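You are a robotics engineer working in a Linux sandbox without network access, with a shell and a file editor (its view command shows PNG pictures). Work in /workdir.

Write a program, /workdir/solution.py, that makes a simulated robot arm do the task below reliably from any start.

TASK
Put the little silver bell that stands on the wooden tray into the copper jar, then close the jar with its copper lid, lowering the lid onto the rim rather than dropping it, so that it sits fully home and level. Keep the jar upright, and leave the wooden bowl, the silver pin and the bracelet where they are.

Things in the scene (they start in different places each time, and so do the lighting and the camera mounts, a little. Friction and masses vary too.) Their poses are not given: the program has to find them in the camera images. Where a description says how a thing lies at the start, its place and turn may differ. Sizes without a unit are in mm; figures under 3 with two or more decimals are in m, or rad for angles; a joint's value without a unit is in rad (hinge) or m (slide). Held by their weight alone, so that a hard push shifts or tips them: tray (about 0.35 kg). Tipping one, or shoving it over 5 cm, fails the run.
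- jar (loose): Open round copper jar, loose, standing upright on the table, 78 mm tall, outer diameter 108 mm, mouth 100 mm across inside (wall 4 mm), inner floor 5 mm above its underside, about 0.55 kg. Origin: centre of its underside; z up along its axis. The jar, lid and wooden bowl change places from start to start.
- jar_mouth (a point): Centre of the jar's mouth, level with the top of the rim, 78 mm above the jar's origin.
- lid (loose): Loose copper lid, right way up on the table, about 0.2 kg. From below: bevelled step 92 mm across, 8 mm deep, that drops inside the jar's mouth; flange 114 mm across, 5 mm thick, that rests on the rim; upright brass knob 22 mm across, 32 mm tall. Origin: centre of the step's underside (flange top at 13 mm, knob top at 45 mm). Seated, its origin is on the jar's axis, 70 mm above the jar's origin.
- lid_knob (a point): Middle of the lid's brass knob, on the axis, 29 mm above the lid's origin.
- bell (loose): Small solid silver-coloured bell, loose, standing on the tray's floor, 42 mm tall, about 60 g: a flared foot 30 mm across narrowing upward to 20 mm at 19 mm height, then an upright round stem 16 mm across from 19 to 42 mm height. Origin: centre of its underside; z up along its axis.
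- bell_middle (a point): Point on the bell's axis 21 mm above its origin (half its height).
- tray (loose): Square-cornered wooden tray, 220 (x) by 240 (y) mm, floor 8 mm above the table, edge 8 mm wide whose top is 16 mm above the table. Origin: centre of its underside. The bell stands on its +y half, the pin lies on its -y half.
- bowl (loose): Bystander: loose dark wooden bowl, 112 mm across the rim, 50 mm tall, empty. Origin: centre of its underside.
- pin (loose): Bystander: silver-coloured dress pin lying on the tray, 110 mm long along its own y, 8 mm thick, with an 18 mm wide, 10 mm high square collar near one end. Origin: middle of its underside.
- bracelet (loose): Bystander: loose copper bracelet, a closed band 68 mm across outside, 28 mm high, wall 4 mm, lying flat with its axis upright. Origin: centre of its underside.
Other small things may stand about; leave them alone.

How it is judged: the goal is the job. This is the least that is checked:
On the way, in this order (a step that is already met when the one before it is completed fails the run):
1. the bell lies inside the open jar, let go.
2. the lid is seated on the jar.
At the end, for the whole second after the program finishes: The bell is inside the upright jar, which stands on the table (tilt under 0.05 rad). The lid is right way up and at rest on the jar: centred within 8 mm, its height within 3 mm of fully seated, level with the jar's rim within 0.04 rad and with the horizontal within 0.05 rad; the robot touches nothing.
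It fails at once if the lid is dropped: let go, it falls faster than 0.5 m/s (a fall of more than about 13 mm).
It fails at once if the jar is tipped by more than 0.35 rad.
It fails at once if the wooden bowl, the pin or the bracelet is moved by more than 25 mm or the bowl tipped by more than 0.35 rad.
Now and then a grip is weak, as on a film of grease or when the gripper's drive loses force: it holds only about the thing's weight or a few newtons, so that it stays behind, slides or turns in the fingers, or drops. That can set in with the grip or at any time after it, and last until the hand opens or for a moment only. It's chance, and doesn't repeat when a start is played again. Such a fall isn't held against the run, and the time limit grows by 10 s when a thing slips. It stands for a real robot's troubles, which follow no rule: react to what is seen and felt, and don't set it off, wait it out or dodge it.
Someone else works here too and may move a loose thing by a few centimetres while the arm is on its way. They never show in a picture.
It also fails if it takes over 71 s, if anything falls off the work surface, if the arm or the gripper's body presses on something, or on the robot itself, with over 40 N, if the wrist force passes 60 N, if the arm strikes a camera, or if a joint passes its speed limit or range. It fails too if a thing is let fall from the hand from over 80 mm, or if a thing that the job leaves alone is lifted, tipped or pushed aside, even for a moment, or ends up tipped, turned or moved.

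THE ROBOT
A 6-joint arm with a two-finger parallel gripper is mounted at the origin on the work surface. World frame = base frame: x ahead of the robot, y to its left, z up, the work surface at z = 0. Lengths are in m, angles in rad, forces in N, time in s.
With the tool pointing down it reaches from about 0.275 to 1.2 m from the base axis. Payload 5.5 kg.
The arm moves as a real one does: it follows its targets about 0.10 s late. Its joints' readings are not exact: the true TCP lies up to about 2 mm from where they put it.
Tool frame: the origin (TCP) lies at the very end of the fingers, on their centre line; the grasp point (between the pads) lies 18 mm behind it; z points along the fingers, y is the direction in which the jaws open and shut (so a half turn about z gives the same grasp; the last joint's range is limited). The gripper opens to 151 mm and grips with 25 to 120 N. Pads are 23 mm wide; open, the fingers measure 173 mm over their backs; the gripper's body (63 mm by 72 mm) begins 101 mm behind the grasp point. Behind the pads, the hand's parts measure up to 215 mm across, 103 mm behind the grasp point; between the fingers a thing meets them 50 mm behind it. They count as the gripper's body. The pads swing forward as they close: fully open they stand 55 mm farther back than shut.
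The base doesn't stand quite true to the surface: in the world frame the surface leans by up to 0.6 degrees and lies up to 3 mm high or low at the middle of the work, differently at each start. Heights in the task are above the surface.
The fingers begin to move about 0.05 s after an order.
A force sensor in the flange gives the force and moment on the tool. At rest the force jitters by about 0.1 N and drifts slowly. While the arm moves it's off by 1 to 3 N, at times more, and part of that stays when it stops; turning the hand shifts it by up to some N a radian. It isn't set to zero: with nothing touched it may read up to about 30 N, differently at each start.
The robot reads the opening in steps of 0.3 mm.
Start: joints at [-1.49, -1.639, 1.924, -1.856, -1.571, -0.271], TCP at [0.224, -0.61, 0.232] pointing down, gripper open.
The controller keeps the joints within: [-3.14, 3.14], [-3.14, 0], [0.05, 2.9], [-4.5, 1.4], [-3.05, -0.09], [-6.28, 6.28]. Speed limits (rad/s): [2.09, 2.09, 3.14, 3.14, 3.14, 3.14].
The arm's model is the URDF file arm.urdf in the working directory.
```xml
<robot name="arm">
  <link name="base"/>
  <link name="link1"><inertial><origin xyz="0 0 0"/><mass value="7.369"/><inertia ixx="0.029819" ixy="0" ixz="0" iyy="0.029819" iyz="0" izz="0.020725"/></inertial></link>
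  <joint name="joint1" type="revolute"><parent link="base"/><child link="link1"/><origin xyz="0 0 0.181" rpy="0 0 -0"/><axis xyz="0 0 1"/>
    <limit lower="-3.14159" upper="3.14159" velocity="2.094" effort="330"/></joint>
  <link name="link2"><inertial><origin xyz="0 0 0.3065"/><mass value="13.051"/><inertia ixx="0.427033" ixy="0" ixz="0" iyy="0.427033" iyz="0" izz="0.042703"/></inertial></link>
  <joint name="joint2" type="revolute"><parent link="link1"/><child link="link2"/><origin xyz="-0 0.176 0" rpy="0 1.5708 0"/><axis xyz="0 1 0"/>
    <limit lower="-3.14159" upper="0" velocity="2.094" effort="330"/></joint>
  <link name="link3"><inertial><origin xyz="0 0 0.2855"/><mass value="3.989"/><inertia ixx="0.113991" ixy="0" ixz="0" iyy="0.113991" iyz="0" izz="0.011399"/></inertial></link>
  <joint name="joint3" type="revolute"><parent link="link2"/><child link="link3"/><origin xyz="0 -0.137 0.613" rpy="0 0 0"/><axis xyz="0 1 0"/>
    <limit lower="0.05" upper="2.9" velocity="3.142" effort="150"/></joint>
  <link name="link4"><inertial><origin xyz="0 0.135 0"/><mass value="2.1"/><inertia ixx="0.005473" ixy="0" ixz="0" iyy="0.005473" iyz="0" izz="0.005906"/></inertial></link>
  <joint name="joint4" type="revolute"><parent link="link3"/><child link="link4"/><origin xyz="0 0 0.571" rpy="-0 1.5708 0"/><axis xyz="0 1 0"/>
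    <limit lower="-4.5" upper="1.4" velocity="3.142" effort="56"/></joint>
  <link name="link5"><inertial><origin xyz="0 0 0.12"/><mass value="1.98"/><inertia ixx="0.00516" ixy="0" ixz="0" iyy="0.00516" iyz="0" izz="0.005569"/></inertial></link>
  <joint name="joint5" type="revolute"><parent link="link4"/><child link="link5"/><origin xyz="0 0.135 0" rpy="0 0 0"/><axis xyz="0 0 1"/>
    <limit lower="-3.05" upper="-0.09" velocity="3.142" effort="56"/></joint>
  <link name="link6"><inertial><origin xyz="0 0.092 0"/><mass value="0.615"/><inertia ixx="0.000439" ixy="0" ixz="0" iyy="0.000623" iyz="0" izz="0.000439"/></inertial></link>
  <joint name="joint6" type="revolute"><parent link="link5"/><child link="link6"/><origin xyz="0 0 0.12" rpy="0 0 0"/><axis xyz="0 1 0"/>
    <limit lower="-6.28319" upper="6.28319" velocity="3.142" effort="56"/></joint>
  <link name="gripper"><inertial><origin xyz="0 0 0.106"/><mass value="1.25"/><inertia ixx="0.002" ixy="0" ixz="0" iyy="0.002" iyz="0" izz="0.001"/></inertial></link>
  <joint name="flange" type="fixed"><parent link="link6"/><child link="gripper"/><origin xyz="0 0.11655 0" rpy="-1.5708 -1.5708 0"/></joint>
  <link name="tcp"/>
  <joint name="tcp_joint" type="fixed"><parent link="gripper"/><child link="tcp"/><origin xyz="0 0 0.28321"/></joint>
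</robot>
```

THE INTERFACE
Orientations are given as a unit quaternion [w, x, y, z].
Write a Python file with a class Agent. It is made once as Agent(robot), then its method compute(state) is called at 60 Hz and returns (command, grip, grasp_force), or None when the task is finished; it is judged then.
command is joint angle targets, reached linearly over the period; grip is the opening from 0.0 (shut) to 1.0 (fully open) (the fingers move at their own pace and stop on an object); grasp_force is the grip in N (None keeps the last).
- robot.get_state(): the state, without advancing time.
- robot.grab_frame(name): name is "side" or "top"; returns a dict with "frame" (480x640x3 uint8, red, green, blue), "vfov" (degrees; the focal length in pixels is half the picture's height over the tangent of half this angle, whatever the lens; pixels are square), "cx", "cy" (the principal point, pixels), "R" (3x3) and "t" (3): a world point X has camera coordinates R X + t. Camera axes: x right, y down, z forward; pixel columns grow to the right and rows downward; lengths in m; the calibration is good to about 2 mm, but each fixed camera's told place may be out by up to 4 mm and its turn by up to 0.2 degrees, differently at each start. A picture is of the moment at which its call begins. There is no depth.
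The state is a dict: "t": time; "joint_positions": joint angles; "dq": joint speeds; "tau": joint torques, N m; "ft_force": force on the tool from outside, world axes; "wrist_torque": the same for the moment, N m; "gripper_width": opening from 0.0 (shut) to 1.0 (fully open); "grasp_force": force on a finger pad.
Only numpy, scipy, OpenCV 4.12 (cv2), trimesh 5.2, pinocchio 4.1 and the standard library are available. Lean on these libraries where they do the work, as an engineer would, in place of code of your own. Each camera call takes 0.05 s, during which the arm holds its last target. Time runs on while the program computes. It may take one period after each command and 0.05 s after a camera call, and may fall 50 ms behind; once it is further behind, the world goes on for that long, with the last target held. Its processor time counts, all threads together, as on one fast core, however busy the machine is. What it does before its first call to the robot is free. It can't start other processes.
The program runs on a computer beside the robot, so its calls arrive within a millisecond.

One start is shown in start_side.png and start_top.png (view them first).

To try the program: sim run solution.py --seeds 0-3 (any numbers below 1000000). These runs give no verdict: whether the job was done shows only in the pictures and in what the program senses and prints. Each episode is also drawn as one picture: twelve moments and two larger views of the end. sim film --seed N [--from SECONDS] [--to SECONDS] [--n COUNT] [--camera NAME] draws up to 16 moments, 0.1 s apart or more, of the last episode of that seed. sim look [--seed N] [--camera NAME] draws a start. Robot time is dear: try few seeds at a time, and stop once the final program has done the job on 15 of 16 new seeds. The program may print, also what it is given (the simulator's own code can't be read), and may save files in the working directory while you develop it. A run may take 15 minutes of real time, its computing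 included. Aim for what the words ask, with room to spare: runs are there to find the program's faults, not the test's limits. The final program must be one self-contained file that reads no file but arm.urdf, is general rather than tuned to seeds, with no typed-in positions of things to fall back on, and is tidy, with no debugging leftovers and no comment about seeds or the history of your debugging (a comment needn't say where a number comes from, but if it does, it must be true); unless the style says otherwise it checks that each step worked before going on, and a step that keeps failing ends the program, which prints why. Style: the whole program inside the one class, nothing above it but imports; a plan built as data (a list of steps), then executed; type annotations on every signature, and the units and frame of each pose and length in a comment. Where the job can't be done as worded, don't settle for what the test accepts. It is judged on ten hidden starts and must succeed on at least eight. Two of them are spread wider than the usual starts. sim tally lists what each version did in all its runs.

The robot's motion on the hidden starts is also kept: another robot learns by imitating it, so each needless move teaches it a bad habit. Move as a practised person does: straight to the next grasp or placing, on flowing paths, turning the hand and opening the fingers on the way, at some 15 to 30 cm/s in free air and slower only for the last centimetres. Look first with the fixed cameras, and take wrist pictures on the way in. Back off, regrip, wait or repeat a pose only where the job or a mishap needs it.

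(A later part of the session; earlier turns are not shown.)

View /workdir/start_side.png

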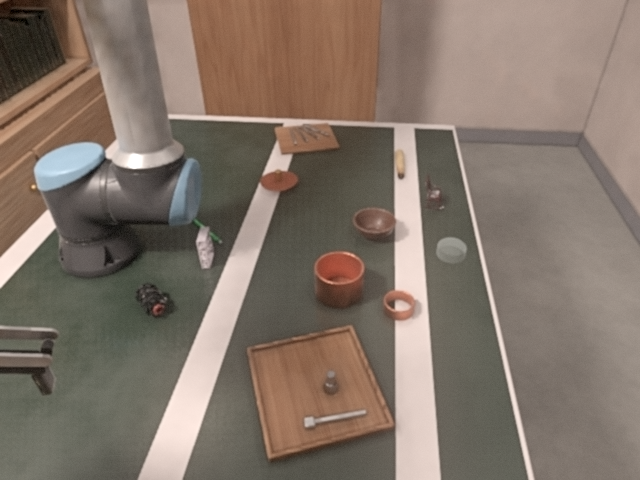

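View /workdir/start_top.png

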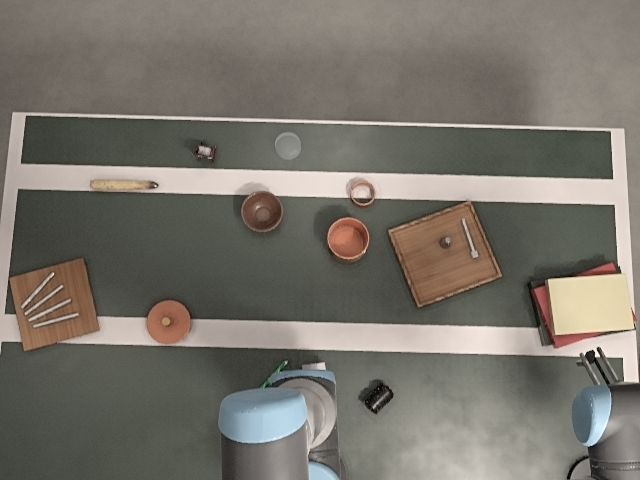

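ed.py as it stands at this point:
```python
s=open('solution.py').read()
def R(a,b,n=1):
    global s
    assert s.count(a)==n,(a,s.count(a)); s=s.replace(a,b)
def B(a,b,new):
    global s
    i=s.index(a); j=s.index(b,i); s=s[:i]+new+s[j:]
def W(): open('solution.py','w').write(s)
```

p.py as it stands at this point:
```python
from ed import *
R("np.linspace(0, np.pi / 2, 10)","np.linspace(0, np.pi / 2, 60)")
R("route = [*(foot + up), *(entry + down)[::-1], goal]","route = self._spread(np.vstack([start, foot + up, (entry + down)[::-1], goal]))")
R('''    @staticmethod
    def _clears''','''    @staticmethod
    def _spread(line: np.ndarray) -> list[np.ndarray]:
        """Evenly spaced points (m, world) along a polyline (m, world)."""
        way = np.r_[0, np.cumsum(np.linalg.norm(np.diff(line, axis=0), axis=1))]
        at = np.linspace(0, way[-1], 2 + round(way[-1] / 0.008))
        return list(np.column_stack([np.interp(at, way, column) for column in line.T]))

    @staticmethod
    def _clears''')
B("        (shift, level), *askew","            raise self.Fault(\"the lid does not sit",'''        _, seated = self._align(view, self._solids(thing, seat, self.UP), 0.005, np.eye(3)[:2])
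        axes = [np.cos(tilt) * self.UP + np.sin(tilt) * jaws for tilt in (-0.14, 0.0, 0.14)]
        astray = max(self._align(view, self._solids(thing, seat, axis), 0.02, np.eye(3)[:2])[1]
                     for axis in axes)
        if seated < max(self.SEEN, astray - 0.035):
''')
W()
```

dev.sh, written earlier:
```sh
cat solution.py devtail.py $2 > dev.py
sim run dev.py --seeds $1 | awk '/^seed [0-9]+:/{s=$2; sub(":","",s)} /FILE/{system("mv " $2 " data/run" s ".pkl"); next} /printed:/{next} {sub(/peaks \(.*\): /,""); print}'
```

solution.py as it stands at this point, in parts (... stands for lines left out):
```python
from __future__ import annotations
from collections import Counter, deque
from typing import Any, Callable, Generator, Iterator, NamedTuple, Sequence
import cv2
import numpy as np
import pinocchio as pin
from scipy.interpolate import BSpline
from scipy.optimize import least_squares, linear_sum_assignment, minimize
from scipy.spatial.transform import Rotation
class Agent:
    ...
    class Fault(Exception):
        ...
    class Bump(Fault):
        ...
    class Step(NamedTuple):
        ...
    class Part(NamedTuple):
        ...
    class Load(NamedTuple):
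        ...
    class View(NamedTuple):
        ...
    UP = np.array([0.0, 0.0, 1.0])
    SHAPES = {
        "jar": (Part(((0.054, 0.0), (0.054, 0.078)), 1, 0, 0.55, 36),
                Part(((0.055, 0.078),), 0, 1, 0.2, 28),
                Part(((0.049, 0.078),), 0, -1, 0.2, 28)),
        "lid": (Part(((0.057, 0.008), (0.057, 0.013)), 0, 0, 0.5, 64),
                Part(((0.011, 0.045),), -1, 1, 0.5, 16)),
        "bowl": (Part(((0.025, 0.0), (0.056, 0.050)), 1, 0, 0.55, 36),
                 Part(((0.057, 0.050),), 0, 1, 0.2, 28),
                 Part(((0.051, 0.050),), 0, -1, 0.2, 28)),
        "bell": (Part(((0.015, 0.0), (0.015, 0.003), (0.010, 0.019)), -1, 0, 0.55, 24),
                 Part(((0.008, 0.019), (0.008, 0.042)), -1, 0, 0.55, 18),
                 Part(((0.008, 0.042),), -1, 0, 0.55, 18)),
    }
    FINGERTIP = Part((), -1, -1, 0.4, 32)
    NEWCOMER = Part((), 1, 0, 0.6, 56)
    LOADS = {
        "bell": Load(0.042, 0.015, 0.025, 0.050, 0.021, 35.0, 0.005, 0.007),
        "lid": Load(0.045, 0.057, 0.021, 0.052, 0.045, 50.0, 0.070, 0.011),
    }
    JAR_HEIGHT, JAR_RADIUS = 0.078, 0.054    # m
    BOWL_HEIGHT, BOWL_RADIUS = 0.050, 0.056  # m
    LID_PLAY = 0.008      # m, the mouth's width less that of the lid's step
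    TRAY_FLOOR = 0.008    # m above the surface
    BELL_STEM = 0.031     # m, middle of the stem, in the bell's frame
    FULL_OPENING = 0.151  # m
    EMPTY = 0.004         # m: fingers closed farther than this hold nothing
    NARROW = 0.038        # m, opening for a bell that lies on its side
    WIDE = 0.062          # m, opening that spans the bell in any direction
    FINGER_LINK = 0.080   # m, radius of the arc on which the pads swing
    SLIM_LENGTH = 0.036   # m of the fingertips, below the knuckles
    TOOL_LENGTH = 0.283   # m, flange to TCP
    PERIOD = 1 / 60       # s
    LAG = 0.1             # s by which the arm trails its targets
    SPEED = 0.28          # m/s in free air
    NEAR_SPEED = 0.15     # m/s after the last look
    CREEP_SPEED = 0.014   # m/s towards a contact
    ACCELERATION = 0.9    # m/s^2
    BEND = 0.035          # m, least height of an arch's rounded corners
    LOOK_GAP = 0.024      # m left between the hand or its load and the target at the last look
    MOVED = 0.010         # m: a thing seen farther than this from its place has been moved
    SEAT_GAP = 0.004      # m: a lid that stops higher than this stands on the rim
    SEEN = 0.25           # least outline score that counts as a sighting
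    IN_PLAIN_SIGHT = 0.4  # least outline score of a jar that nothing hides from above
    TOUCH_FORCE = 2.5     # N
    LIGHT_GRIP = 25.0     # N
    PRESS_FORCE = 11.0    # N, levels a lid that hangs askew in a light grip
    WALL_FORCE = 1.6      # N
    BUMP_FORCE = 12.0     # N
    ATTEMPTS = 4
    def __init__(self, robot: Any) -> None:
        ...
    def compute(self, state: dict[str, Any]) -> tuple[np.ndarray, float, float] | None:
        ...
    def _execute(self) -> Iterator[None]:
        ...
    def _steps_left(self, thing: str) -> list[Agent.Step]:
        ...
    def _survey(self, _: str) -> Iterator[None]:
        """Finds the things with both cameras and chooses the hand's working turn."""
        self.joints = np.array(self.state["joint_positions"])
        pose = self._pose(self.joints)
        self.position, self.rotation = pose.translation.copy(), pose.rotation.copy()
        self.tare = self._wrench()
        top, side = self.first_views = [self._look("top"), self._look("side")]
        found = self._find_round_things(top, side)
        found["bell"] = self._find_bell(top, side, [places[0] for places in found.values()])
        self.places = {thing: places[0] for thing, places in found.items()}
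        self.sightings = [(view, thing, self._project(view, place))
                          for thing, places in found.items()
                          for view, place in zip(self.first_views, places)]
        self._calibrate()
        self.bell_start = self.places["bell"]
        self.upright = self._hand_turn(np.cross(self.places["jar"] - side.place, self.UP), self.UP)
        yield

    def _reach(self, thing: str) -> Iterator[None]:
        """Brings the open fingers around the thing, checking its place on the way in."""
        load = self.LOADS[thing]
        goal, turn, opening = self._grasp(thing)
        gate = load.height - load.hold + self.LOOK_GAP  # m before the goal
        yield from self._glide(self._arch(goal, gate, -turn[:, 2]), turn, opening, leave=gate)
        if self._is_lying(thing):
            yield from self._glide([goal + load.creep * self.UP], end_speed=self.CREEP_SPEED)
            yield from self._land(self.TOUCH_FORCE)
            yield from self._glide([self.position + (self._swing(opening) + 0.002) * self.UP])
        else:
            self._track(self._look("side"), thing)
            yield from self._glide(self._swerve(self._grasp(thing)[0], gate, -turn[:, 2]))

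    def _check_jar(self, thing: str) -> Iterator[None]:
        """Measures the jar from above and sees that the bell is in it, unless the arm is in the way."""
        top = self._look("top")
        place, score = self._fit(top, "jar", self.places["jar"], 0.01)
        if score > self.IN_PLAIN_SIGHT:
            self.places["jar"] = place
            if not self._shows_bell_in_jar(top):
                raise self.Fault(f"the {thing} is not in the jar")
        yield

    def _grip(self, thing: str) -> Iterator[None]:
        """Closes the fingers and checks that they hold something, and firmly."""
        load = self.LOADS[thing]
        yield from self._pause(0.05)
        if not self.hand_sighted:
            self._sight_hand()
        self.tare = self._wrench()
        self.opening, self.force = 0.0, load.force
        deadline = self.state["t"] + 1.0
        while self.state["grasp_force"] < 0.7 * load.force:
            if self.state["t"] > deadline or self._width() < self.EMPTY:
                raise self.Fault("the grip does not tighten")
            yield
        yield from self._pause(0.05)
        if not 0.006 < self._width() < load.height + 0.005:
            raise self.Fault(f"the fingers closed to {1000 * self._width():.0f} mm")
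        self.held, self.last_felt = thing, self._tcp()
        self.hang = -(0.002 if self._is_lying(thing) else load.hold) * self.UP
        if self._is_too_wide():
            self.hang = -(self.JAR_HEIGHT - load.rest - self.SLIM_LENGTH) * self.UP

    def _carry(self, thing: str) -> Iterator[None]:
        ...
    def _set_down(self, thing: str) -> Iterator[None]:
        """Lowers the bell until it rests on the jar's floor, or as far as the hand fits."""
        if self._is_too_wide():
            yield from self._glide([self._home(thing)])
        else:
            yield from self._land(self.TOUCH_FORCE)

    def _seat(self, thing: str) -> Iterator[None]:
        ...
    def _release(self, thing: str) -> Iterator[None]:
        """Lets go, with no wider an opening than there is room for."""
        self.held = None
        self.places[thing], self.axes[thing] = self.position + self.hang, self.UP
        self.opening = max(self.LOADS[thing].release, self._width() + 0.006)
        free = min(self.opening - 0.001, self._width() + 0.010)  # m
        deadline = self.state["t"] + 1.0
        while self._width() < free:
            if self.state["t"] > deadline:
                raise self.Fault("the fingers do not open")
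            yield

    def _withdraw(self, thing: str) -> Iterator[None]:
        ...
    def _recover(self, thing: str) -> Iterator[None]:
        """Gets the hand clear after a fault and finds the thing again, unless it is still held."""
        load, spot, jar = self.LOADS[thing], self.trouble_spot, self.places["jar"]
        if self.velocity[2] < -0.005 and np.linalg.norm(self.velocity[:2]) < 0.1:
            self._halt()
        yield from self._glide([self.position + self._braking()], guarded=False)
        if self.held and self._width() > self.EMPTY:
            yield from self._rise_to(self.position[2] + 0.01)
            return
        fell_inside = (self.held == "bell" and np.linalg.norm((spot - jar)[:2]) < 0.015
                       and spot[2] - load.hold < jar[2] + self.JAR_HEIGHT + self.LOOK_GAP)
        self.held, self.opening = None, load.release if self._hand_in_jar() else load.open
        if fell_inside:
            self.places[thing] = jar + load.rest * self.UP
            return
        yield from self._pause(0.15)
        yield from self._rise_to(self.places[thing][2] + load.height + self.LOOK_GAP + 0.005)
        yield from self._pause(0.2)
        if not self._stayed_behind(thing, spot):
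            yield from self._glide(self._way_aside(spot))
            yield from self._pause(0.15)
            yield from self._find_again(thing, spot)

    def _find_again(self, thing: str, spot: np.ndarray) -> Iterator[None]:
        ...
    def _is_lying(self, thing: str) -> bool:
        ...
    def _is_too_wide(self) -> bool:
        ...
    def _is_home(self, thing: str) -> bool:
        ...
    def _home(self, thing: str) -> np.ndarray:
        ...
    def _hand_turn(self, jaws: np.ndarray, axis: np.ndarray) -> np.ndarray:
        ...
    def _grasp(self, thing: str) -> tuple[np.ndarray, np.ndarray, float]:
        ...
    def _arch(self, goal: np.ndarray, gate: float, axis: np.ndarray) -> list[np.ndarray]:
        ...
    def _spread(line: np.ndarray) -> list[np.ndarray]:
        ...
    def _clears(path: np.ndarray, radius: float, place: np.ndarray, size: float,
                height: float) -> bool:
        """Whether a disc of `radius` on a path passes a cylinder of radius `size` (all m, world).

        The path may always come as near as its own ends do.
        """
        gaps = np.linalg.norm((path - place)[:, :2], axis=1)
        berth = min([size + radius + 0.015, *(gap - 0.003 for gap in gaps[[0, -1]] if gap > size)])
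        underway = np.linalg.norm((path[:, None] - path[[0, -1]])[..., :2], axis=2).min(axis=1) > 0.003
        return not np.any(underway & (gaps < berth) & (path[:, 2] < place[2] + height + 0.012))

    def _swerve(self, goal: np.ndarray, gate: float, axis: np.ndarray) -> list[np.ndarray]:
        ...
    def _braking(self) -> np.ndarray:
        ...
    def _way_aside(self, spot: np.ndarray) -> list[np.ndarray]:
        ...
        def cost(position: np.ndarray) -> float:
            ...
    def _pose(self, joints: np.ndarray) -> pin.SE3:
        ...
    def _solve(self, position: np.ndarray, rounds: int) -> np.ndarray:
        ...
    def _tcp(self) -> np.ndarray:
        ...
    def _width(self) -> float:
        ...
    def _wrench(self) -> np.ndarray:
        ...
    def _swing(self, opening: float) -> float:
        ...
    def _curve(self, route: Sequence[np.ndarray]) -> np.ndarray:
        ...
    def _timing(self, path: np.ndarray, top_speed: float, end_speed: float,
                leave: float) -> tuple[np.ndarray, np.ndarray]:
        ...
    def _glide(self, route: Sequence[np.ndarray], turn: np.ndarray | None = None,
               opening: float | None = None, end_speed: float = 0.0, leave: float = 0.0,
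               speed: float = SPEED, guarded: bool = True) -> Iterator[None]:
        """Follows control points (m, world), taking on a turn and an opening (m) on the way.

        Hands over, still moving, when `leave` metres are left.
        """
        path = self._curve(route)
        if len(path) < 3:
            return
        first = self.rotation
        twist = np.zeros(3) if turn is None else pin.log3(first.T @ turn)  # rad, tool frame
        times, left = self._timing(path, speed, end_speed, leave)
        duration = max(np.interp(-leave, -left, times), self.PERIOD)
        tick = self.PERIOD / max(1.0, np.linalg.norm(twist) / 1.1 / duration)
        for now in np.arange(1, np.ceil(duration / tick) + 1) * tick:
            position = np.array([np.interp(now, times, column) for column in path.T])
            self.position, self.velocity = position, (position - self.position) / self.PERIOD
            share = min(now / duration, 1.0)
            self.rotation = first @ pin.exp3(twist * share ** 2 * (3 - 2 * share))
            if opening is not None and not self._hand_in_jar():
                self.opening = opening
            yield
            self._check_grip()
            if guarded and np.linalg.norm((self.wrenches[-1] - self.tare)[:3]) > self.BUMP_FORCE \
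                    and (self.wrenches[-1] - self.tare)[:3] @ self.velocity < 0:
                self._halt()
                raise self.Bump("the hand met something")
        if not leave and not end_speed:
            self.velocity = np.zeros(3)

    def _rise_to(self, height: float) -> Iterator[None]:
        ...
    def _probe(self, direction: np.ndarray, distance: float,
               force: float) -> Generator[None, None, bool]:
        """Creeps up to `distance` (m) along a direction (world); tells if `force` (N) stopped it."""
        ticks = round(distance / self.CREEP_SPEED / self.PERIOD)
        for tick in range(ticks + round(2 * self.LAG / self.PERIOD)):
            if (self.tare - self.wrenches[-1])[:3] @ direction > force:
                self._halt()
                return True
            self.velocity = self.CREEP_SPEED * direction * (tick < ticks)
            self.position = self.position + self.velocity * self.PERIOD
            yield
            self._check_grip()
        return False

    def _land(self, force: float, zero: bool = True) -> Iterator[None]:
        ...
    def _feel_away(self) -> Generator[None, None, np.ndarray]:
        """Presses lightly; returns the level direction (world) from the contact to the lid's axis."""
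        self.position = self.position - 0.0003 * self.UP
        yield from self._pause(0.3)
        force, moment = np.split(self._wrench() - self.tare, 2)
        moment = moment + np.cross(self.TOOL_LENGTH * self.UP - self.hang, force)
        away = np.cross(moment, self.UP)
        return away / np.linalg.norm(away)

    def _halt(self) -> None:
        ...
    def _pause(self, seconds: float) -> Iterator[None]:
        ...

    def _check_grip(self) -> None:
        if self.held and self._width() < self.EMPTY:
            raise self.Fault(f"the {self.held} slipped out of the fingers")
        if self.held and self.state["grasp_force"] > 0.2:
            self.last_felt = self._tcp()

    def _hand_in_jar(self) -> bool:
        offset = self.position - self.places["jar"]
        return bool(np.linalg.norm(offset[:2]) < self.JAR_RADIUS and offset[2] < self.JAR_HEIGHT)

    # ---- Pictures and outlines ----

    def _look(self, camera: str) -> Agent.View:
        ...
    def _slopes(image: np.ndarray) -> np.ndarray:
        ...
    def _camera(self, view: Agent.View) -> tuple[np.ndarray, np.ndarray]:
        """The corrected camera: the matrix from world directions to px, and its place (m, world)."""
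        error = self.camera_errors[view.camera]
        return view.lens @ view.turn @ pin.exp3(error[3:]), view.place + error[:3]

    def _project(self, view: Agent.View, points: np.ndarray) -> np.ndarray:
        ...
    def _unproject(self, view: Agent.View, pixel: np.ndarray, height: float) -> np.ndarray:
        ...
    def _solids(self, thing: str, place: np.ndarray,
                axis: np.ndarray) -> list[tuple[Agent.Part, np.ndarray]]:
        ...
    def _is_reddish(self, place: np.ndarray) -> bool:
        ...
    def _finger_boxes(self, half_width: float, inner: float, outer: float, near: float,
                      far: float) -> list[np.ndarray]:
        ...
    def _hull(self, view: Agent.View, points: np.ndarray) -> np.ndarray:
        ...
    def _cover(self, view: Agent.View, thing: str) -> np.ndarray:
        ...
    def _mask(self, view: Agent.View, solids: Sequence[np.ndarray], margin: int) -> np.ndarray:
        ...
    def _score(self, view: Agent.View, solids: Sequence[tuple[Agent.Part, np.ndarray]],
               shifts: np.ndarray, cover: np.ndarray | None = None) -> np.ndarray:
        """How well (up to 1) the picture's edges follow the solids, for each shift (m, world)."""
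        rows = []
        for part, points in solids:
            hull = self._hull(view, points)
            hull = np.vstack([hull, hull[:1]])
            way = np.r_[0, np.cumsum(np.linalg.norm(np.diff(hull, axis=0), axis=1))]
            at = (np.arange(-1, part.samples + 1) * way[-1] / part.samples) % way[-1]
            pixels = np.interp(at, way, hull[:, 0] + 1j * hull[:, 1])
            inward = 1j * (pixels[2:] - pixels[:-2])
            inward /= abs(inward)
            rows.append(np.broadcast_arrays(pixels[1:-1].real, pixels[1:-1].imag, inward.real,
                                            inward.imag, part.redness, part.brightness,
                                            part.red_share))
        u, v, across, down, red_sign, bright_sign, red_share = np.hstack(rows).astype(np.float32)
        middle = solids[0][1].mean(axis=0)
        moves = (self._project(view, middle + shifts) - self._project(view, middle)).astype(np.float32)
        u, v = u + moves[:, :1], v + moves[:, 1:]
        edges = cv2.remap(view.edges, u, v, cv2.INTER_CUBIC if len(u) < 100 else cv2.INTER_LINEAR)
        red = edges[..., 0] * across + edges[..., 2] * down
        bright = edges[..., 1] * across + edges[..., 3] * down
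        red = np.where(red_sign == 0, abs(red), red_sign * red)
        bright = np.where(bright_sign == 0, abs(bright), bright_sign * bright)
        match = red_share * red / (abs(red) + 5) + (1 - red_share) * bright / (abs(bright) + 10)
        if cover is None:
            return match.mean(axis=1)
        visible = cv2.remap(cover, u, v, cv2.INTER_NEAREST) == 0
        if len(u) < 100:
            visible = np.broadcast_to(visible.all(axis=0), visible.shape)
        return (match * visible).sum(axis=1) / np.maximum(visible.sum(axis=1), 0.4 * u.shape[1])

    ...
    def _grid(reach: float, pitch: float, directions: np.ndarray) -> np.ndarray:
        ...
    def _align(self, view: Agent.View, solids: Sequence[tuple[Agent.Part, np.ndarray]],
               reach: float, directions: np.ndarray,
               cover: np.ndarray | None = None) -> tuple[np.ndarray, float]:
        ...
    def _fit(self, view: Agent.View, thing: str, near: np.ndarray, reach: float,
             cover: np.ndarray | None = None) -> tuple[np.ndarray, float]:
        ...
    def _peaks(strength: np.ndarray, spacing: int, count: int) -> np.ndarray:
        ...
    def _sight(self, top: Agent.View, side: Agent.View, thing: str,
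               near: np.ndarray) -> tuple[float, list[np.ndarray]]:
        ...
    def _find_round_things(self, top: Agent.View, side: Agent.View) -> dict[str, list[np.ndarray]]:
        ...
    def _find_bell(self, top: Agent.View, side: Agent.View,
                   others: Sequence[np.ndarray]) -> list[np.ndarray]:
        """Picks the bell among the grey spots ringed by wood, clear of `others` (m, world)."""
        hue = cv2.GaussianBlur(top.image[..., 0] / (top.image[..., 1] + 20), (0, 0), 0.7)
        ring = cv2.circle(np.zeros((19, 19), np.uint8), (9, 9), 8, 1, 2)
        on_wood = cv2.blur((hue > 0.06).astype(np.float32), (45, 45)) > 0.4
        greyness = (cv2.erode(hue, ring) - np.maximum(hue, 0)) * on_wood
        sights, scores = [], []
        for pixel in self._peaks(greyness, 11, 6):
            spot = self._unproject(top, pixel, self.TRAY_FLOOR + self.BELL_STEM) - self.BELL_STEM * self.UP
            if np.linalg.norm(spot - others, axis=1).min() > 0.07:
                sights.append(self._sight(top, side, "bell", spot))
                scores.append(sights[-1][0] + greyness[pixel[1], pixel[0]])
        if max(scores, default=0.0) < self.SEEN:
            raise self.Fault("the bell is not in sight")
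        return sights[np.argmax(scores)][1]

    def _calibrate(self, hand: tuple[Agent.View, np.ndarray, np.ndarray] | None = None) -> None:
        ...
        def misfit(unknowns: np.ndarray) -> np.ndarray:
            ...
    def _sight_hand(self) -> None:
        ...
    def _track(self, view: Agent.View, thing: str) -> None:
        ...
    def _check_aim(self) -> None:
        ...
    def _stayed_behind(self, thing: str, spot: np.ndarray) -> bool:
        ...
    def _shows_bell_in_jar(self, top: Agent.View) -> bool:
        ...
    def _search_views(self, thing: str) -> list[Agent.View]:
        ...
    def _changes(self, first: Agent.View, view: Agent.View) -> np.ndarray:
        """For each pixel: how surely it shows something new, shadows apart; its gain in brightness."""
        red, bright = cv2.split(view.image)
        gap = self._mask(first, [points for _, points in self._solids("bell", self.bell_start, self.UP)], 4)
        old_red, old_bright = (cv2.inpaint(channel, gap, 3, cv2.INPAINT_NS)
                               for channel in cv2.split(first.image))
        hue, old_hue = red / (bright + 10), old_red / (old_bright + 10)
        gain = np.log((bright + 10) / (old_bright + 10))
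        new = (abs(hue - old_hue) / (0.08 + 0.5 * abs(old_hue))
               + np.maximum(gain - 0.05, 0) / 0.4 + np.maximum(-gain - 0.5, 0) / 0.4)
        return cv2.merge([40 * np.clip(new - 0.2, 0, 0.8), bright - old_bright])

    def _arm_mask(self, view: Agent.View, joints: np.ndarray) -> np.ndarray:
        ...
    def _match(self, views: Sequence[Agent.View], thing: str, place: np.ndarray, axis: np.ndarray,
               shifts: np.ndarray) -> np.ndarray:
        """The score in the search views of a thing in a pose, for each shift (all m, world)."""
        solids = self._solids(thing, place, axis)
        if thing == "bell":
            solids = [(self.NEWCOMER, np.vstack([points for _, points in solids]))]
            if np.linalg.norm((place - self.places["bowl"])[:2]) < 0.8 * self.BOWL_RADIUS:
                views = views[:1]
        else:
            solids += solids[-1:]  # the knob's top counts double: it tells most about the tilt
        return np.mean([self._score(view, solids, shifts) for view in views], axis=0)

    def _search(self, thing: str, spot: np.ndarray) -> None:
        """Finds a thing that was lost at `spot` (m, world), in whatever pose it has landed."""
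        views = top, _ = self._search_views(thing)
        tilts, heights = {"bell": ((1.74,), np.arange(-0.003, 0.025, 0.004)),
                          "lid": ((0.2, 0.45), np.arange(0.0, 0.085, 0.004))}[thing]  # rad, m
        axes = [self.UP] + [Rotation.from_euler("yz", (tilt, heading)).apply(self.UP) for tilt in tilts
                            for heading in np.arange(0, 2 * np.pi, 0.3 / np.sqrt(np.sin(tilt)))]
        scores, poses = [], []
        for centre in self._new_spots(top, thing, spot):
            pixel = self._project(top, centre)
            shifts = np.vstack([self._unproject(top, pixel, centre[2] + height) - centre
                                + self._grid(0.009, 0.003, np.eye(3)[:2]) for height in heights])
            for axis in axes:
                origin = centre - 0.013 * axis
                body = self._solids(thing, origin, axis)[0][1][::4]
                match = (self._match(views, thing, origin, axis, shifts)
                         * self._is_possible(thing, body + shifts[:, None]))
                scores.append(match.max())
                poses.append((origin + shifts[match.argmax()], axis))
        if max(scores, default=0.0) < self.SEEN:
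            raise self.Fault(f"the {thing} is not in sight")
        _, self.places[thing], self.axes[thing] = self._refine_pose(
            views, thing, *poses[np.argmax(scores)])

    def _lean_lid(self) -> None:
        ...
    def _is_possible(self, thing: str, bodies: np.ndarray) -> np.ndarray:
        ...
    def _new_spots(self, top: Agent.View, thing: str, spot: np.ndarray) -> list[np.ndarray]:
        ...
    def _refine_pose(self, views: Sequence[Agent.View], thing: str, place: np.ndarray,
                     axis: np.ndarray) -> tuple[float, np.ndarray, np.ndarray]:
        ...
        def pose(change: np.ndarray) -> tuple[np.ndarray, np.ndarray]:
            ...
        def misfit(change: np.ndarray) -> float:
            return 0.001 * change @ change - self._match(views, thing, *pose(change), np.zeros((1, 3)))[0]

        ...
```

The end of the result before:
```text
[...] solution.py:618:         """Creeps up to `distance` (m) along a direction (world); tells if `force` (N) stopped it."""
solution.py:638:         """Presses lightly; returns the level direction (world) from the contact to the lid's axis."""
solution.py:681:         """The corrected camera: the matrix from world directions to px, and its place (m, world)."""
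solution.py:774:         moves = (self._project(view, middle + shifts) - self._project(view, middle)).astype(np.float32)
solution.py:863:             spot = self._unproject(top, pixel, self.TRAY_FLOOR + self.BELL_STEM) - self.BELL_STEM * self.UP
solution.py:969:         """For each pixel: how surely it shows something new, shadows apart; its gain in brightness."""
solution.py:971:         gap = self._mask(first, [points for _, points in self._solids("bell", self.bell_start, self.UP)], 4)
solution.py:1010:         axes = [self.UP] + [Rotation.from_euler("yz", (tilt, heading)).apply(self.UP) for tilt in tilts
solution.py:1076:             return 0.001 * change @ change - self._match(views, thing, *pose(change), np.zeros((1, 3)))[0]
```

```bash
cd /workdir; cat > p.py <<'E'
from ed import *
B('''            self._check_grip()
            if guarded''','        if not leave and','''            if guarded:
                self._check_grip()
                self._check_way()
''')
R('''    def _hand_in_jar(''','''    def _check_way(self) -> None:
        push = (self.wrenches[-1] - self.tare)[:3]  # N, world
        if np.linalg.norm(push) > self.BUMP_FORCE and push @ self.velocity < 0:
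            self._halt()
            raise self.Bump("the hand met something")

    def _hand_in_jar(''')
R('''floor, or as far as the hand fits."""''','''floor, or as far as the hand fits.

        A slack grip does not feel the floor, so the way ends a little below where that must be.
        """''')
R('''        else:
            yield from self._land(self.TOUCH_FORCE)

    def _seat''','''        else:
            self.tare = self._wrench()
            way = self.position[2] - self._home(thing)[2] + self.LOADS[thing].creep  # m
            yield from self._probe(-self.UP, way, self.TOUCH_FORCE)

    def _seat''')
R("        self.opening = max(self.LOADS[thing].release, self._width() + 0.006)\n",'''        squeeze = self.PAD_GIVE * self.state["grasp_force"]  # m
        self.opening = max(self.LOADS[thing].release, self._width() + squeeze + 0.003)
''')
R("    FINGER_LINK =","    PAD_GIVE = 1e-4       # m of opening per N of grip\n    FINGER_LINK =")
R("        if not self._stayed_behind(thing, spot):","        if self._is_home(thing) or not self._stayed_behind(thing, spot):")
R("Measures the jar from above and sees that the bell is in it, unless the arm is in the way.","Measures the jar from above and sees that the bell is in it, if the arm allows.")
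R('''        underway = np.linalg.norm((path[:, None] - path[[0, -1]])[..., :2], axis=2).min(axis=1) > 0.003
''','''        from_ends = np.linalg.norm((path[:, None] - path[[0, -1]])[..., :2], axis=2)
        underway = from_ends.min(axis=1) > 0.003
''')
R("along a direction (world); tells if `force` (N) stopped it.","in a direction (world); True if `force` (N) stops it.")
R("Presses lightly; returns the level direction (world) from the contact to the lid's axis.","Presses; returns the level direction (world) from the contact to the lid's axis.")
R("The corrected camera: the matrix from world directions to px, and its place (m, world).","The corrected matrix from world directions to px, and camera place (m, world).")
R('''        moves = (self._project(view, middle + shifts) - self._project(view, middle)).astype(np.float32)
''','''        moves = np.float32(self._project(view, middle + shifts) - self._project(view, middle))
''')
R('''            spot = self._unproject(top, pixel, self.TRAY_FLOOR + self.BELL_STEM) - self.BELL_STEM * self.UP
''','''            stem = self._unproject(top, pixel, self.TRAY_FLOOR + self.BELL_STEM)  # m, world
            spot = stem - self.BELL_STEM * self.UP
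''')
R("For each pixel: how surely it shows something new, shadows apart; its gain in brightness.","How surely each pixel shows something new, shadows apart, and its gain in brightness.")
R('''        gap = self._mask(first, [points for _, points in self._solids("bell", self.bell_start, self.UP)], 4)
''','''        bell = self._solids("bell", self.bell_start, self.UP)
        gap = self._mask(first, [points for _, points in bell], 4)
''')
R(".apply(self.UP) for tilt in tilts\n",".apply(self.UP)\n                            for tilt in tilts\n")
R('''            return 0.001 * change @ change - self._match(views, thing, *pose(change), np.zeros((1, 3)))[0]
''','''            score = self._match(views, thing, *pose(change), np.zeros((1, 3)))[0]
            return 0.001 * change @ change - score
''')
R("    FINGERTIP = Part((), -1, -1, 0.4, 32)\n    NEWCOMER = Part((), 1, 0, 0.6, 56)\n","    FINGERTIP = Part((), -1, -1, 0.4, 32)  # dark in front of the tray\n    NEWCOMER = Part((), 1, 0, 0.6, 56)     # a fallen bell in a picture of what has changed\n")
R("                views = views[:1]\n","                views = views[:1]  # the bowl's wall hides it from the side\n")
W()
E
python3 p.py; awk 'length>100' solution.py | wc -l; F='track |hand \[|topjar|drawn'
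(sed "s/==K/=='lid'/; s/(.005,.12)/(.06,.13)/" inj_drop.py; cat inj_truth.py) > i.py; bash dev.sh 106,109 i.py| grep -Ev "$F"; bash dev.sh 110,111 inj_bell.py| grep -Ev "$F"
```

```text
0
seed 106: ran (21.72 s, 0.55 s of it while the program computed)
  {'wrist_N': 13.35, 'joint_speed': 0.42}
    INJECT 0.06357363752000683
    10.3 s, carry lid: the lid slipped out of the fingers
    home? lid [ 5.1  4.5 86.1] [  0.   0. 100.]
    home? lid [ 4.6 10.7 73.4] [ -7.6 -15.8  98.5]
    17.8 touch lid 0.3 [-0.3 -0.2  3.6] w 18.8
    Done: the bell is in the jar and the lid is seated.
    STEREO 0.58 [ 0.3 -1.1 69.7] [ -0.2   1.1 100. ]
seed 109: ran (22.91 s, 0.56 s of it while the program computed)
  {'wrist_N': 13.31, 'joint_speed': 0.33}
    INJECT 0.0950876733715322
    11.4 s, carry lid: the lid slipped out of the fingers
    home? lid [-0.1  4.6 95.1] [  0.   0. 100.]
    home? lid [-3.7 18.8 74.4] [  3.7 -21.5  97.6]
    18.8 touch lid 1.7 [-0.4 -0.4  3.3] w 18.6
    Done: the bell is in the jar and the lid is seated.
    STEREO 0.59 [-0.4  1.7 70.5] [ -2.2   0.8 100. ]
2 run
seed 110: ran (19.32 s, 0.28 s of it while the program computed)
  {'wrist_N': 17.46, 'joint_speed': 0.4}
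    INJECT 0.08918504222273908
    4.0 s, carry bell: the bell slipped out of the fingers
    home? bell [  23.3 -311.     6.6] [  0.   0. 100.]
    home? bell [  -7.4 -259.7   23.4] [-96.9 -23.6  -7. ]
    17.1 touch lid 1.1 [-0.6  0.1  3. ] w 18.6
    Done: the bell is in the jar and the lid is seated.
seed 111: ran (25.77 s, 0.44 s of it while the program computed)
  {'wrist_N': 13.29, 'joint_speed': 0.27}
    INJECT 0.09263342415590625
    3.9 s, carry bell: the bell slipped out of the fingers
    home? bell [  45.1 -330.4    8.5] [  0.   0. 100.]
    home? bell [  50.3 -299.    29.6] [-39.8  89.9 -18.4]
    9.3 s, grip bell: the fingers closed to 5 mm
    home? bell [  50.3 -299.    29.6] [-39.8  89.9 -18.4]
    home? bell [  62.6 -341.1    6.2] [ 6.4 10.5 99.2]
    23.6 touch lid 1.9 [-2.6  0.3 13. ] w 18.3
    Done: the bell is in the jar and the lid is seated.
2 run
```

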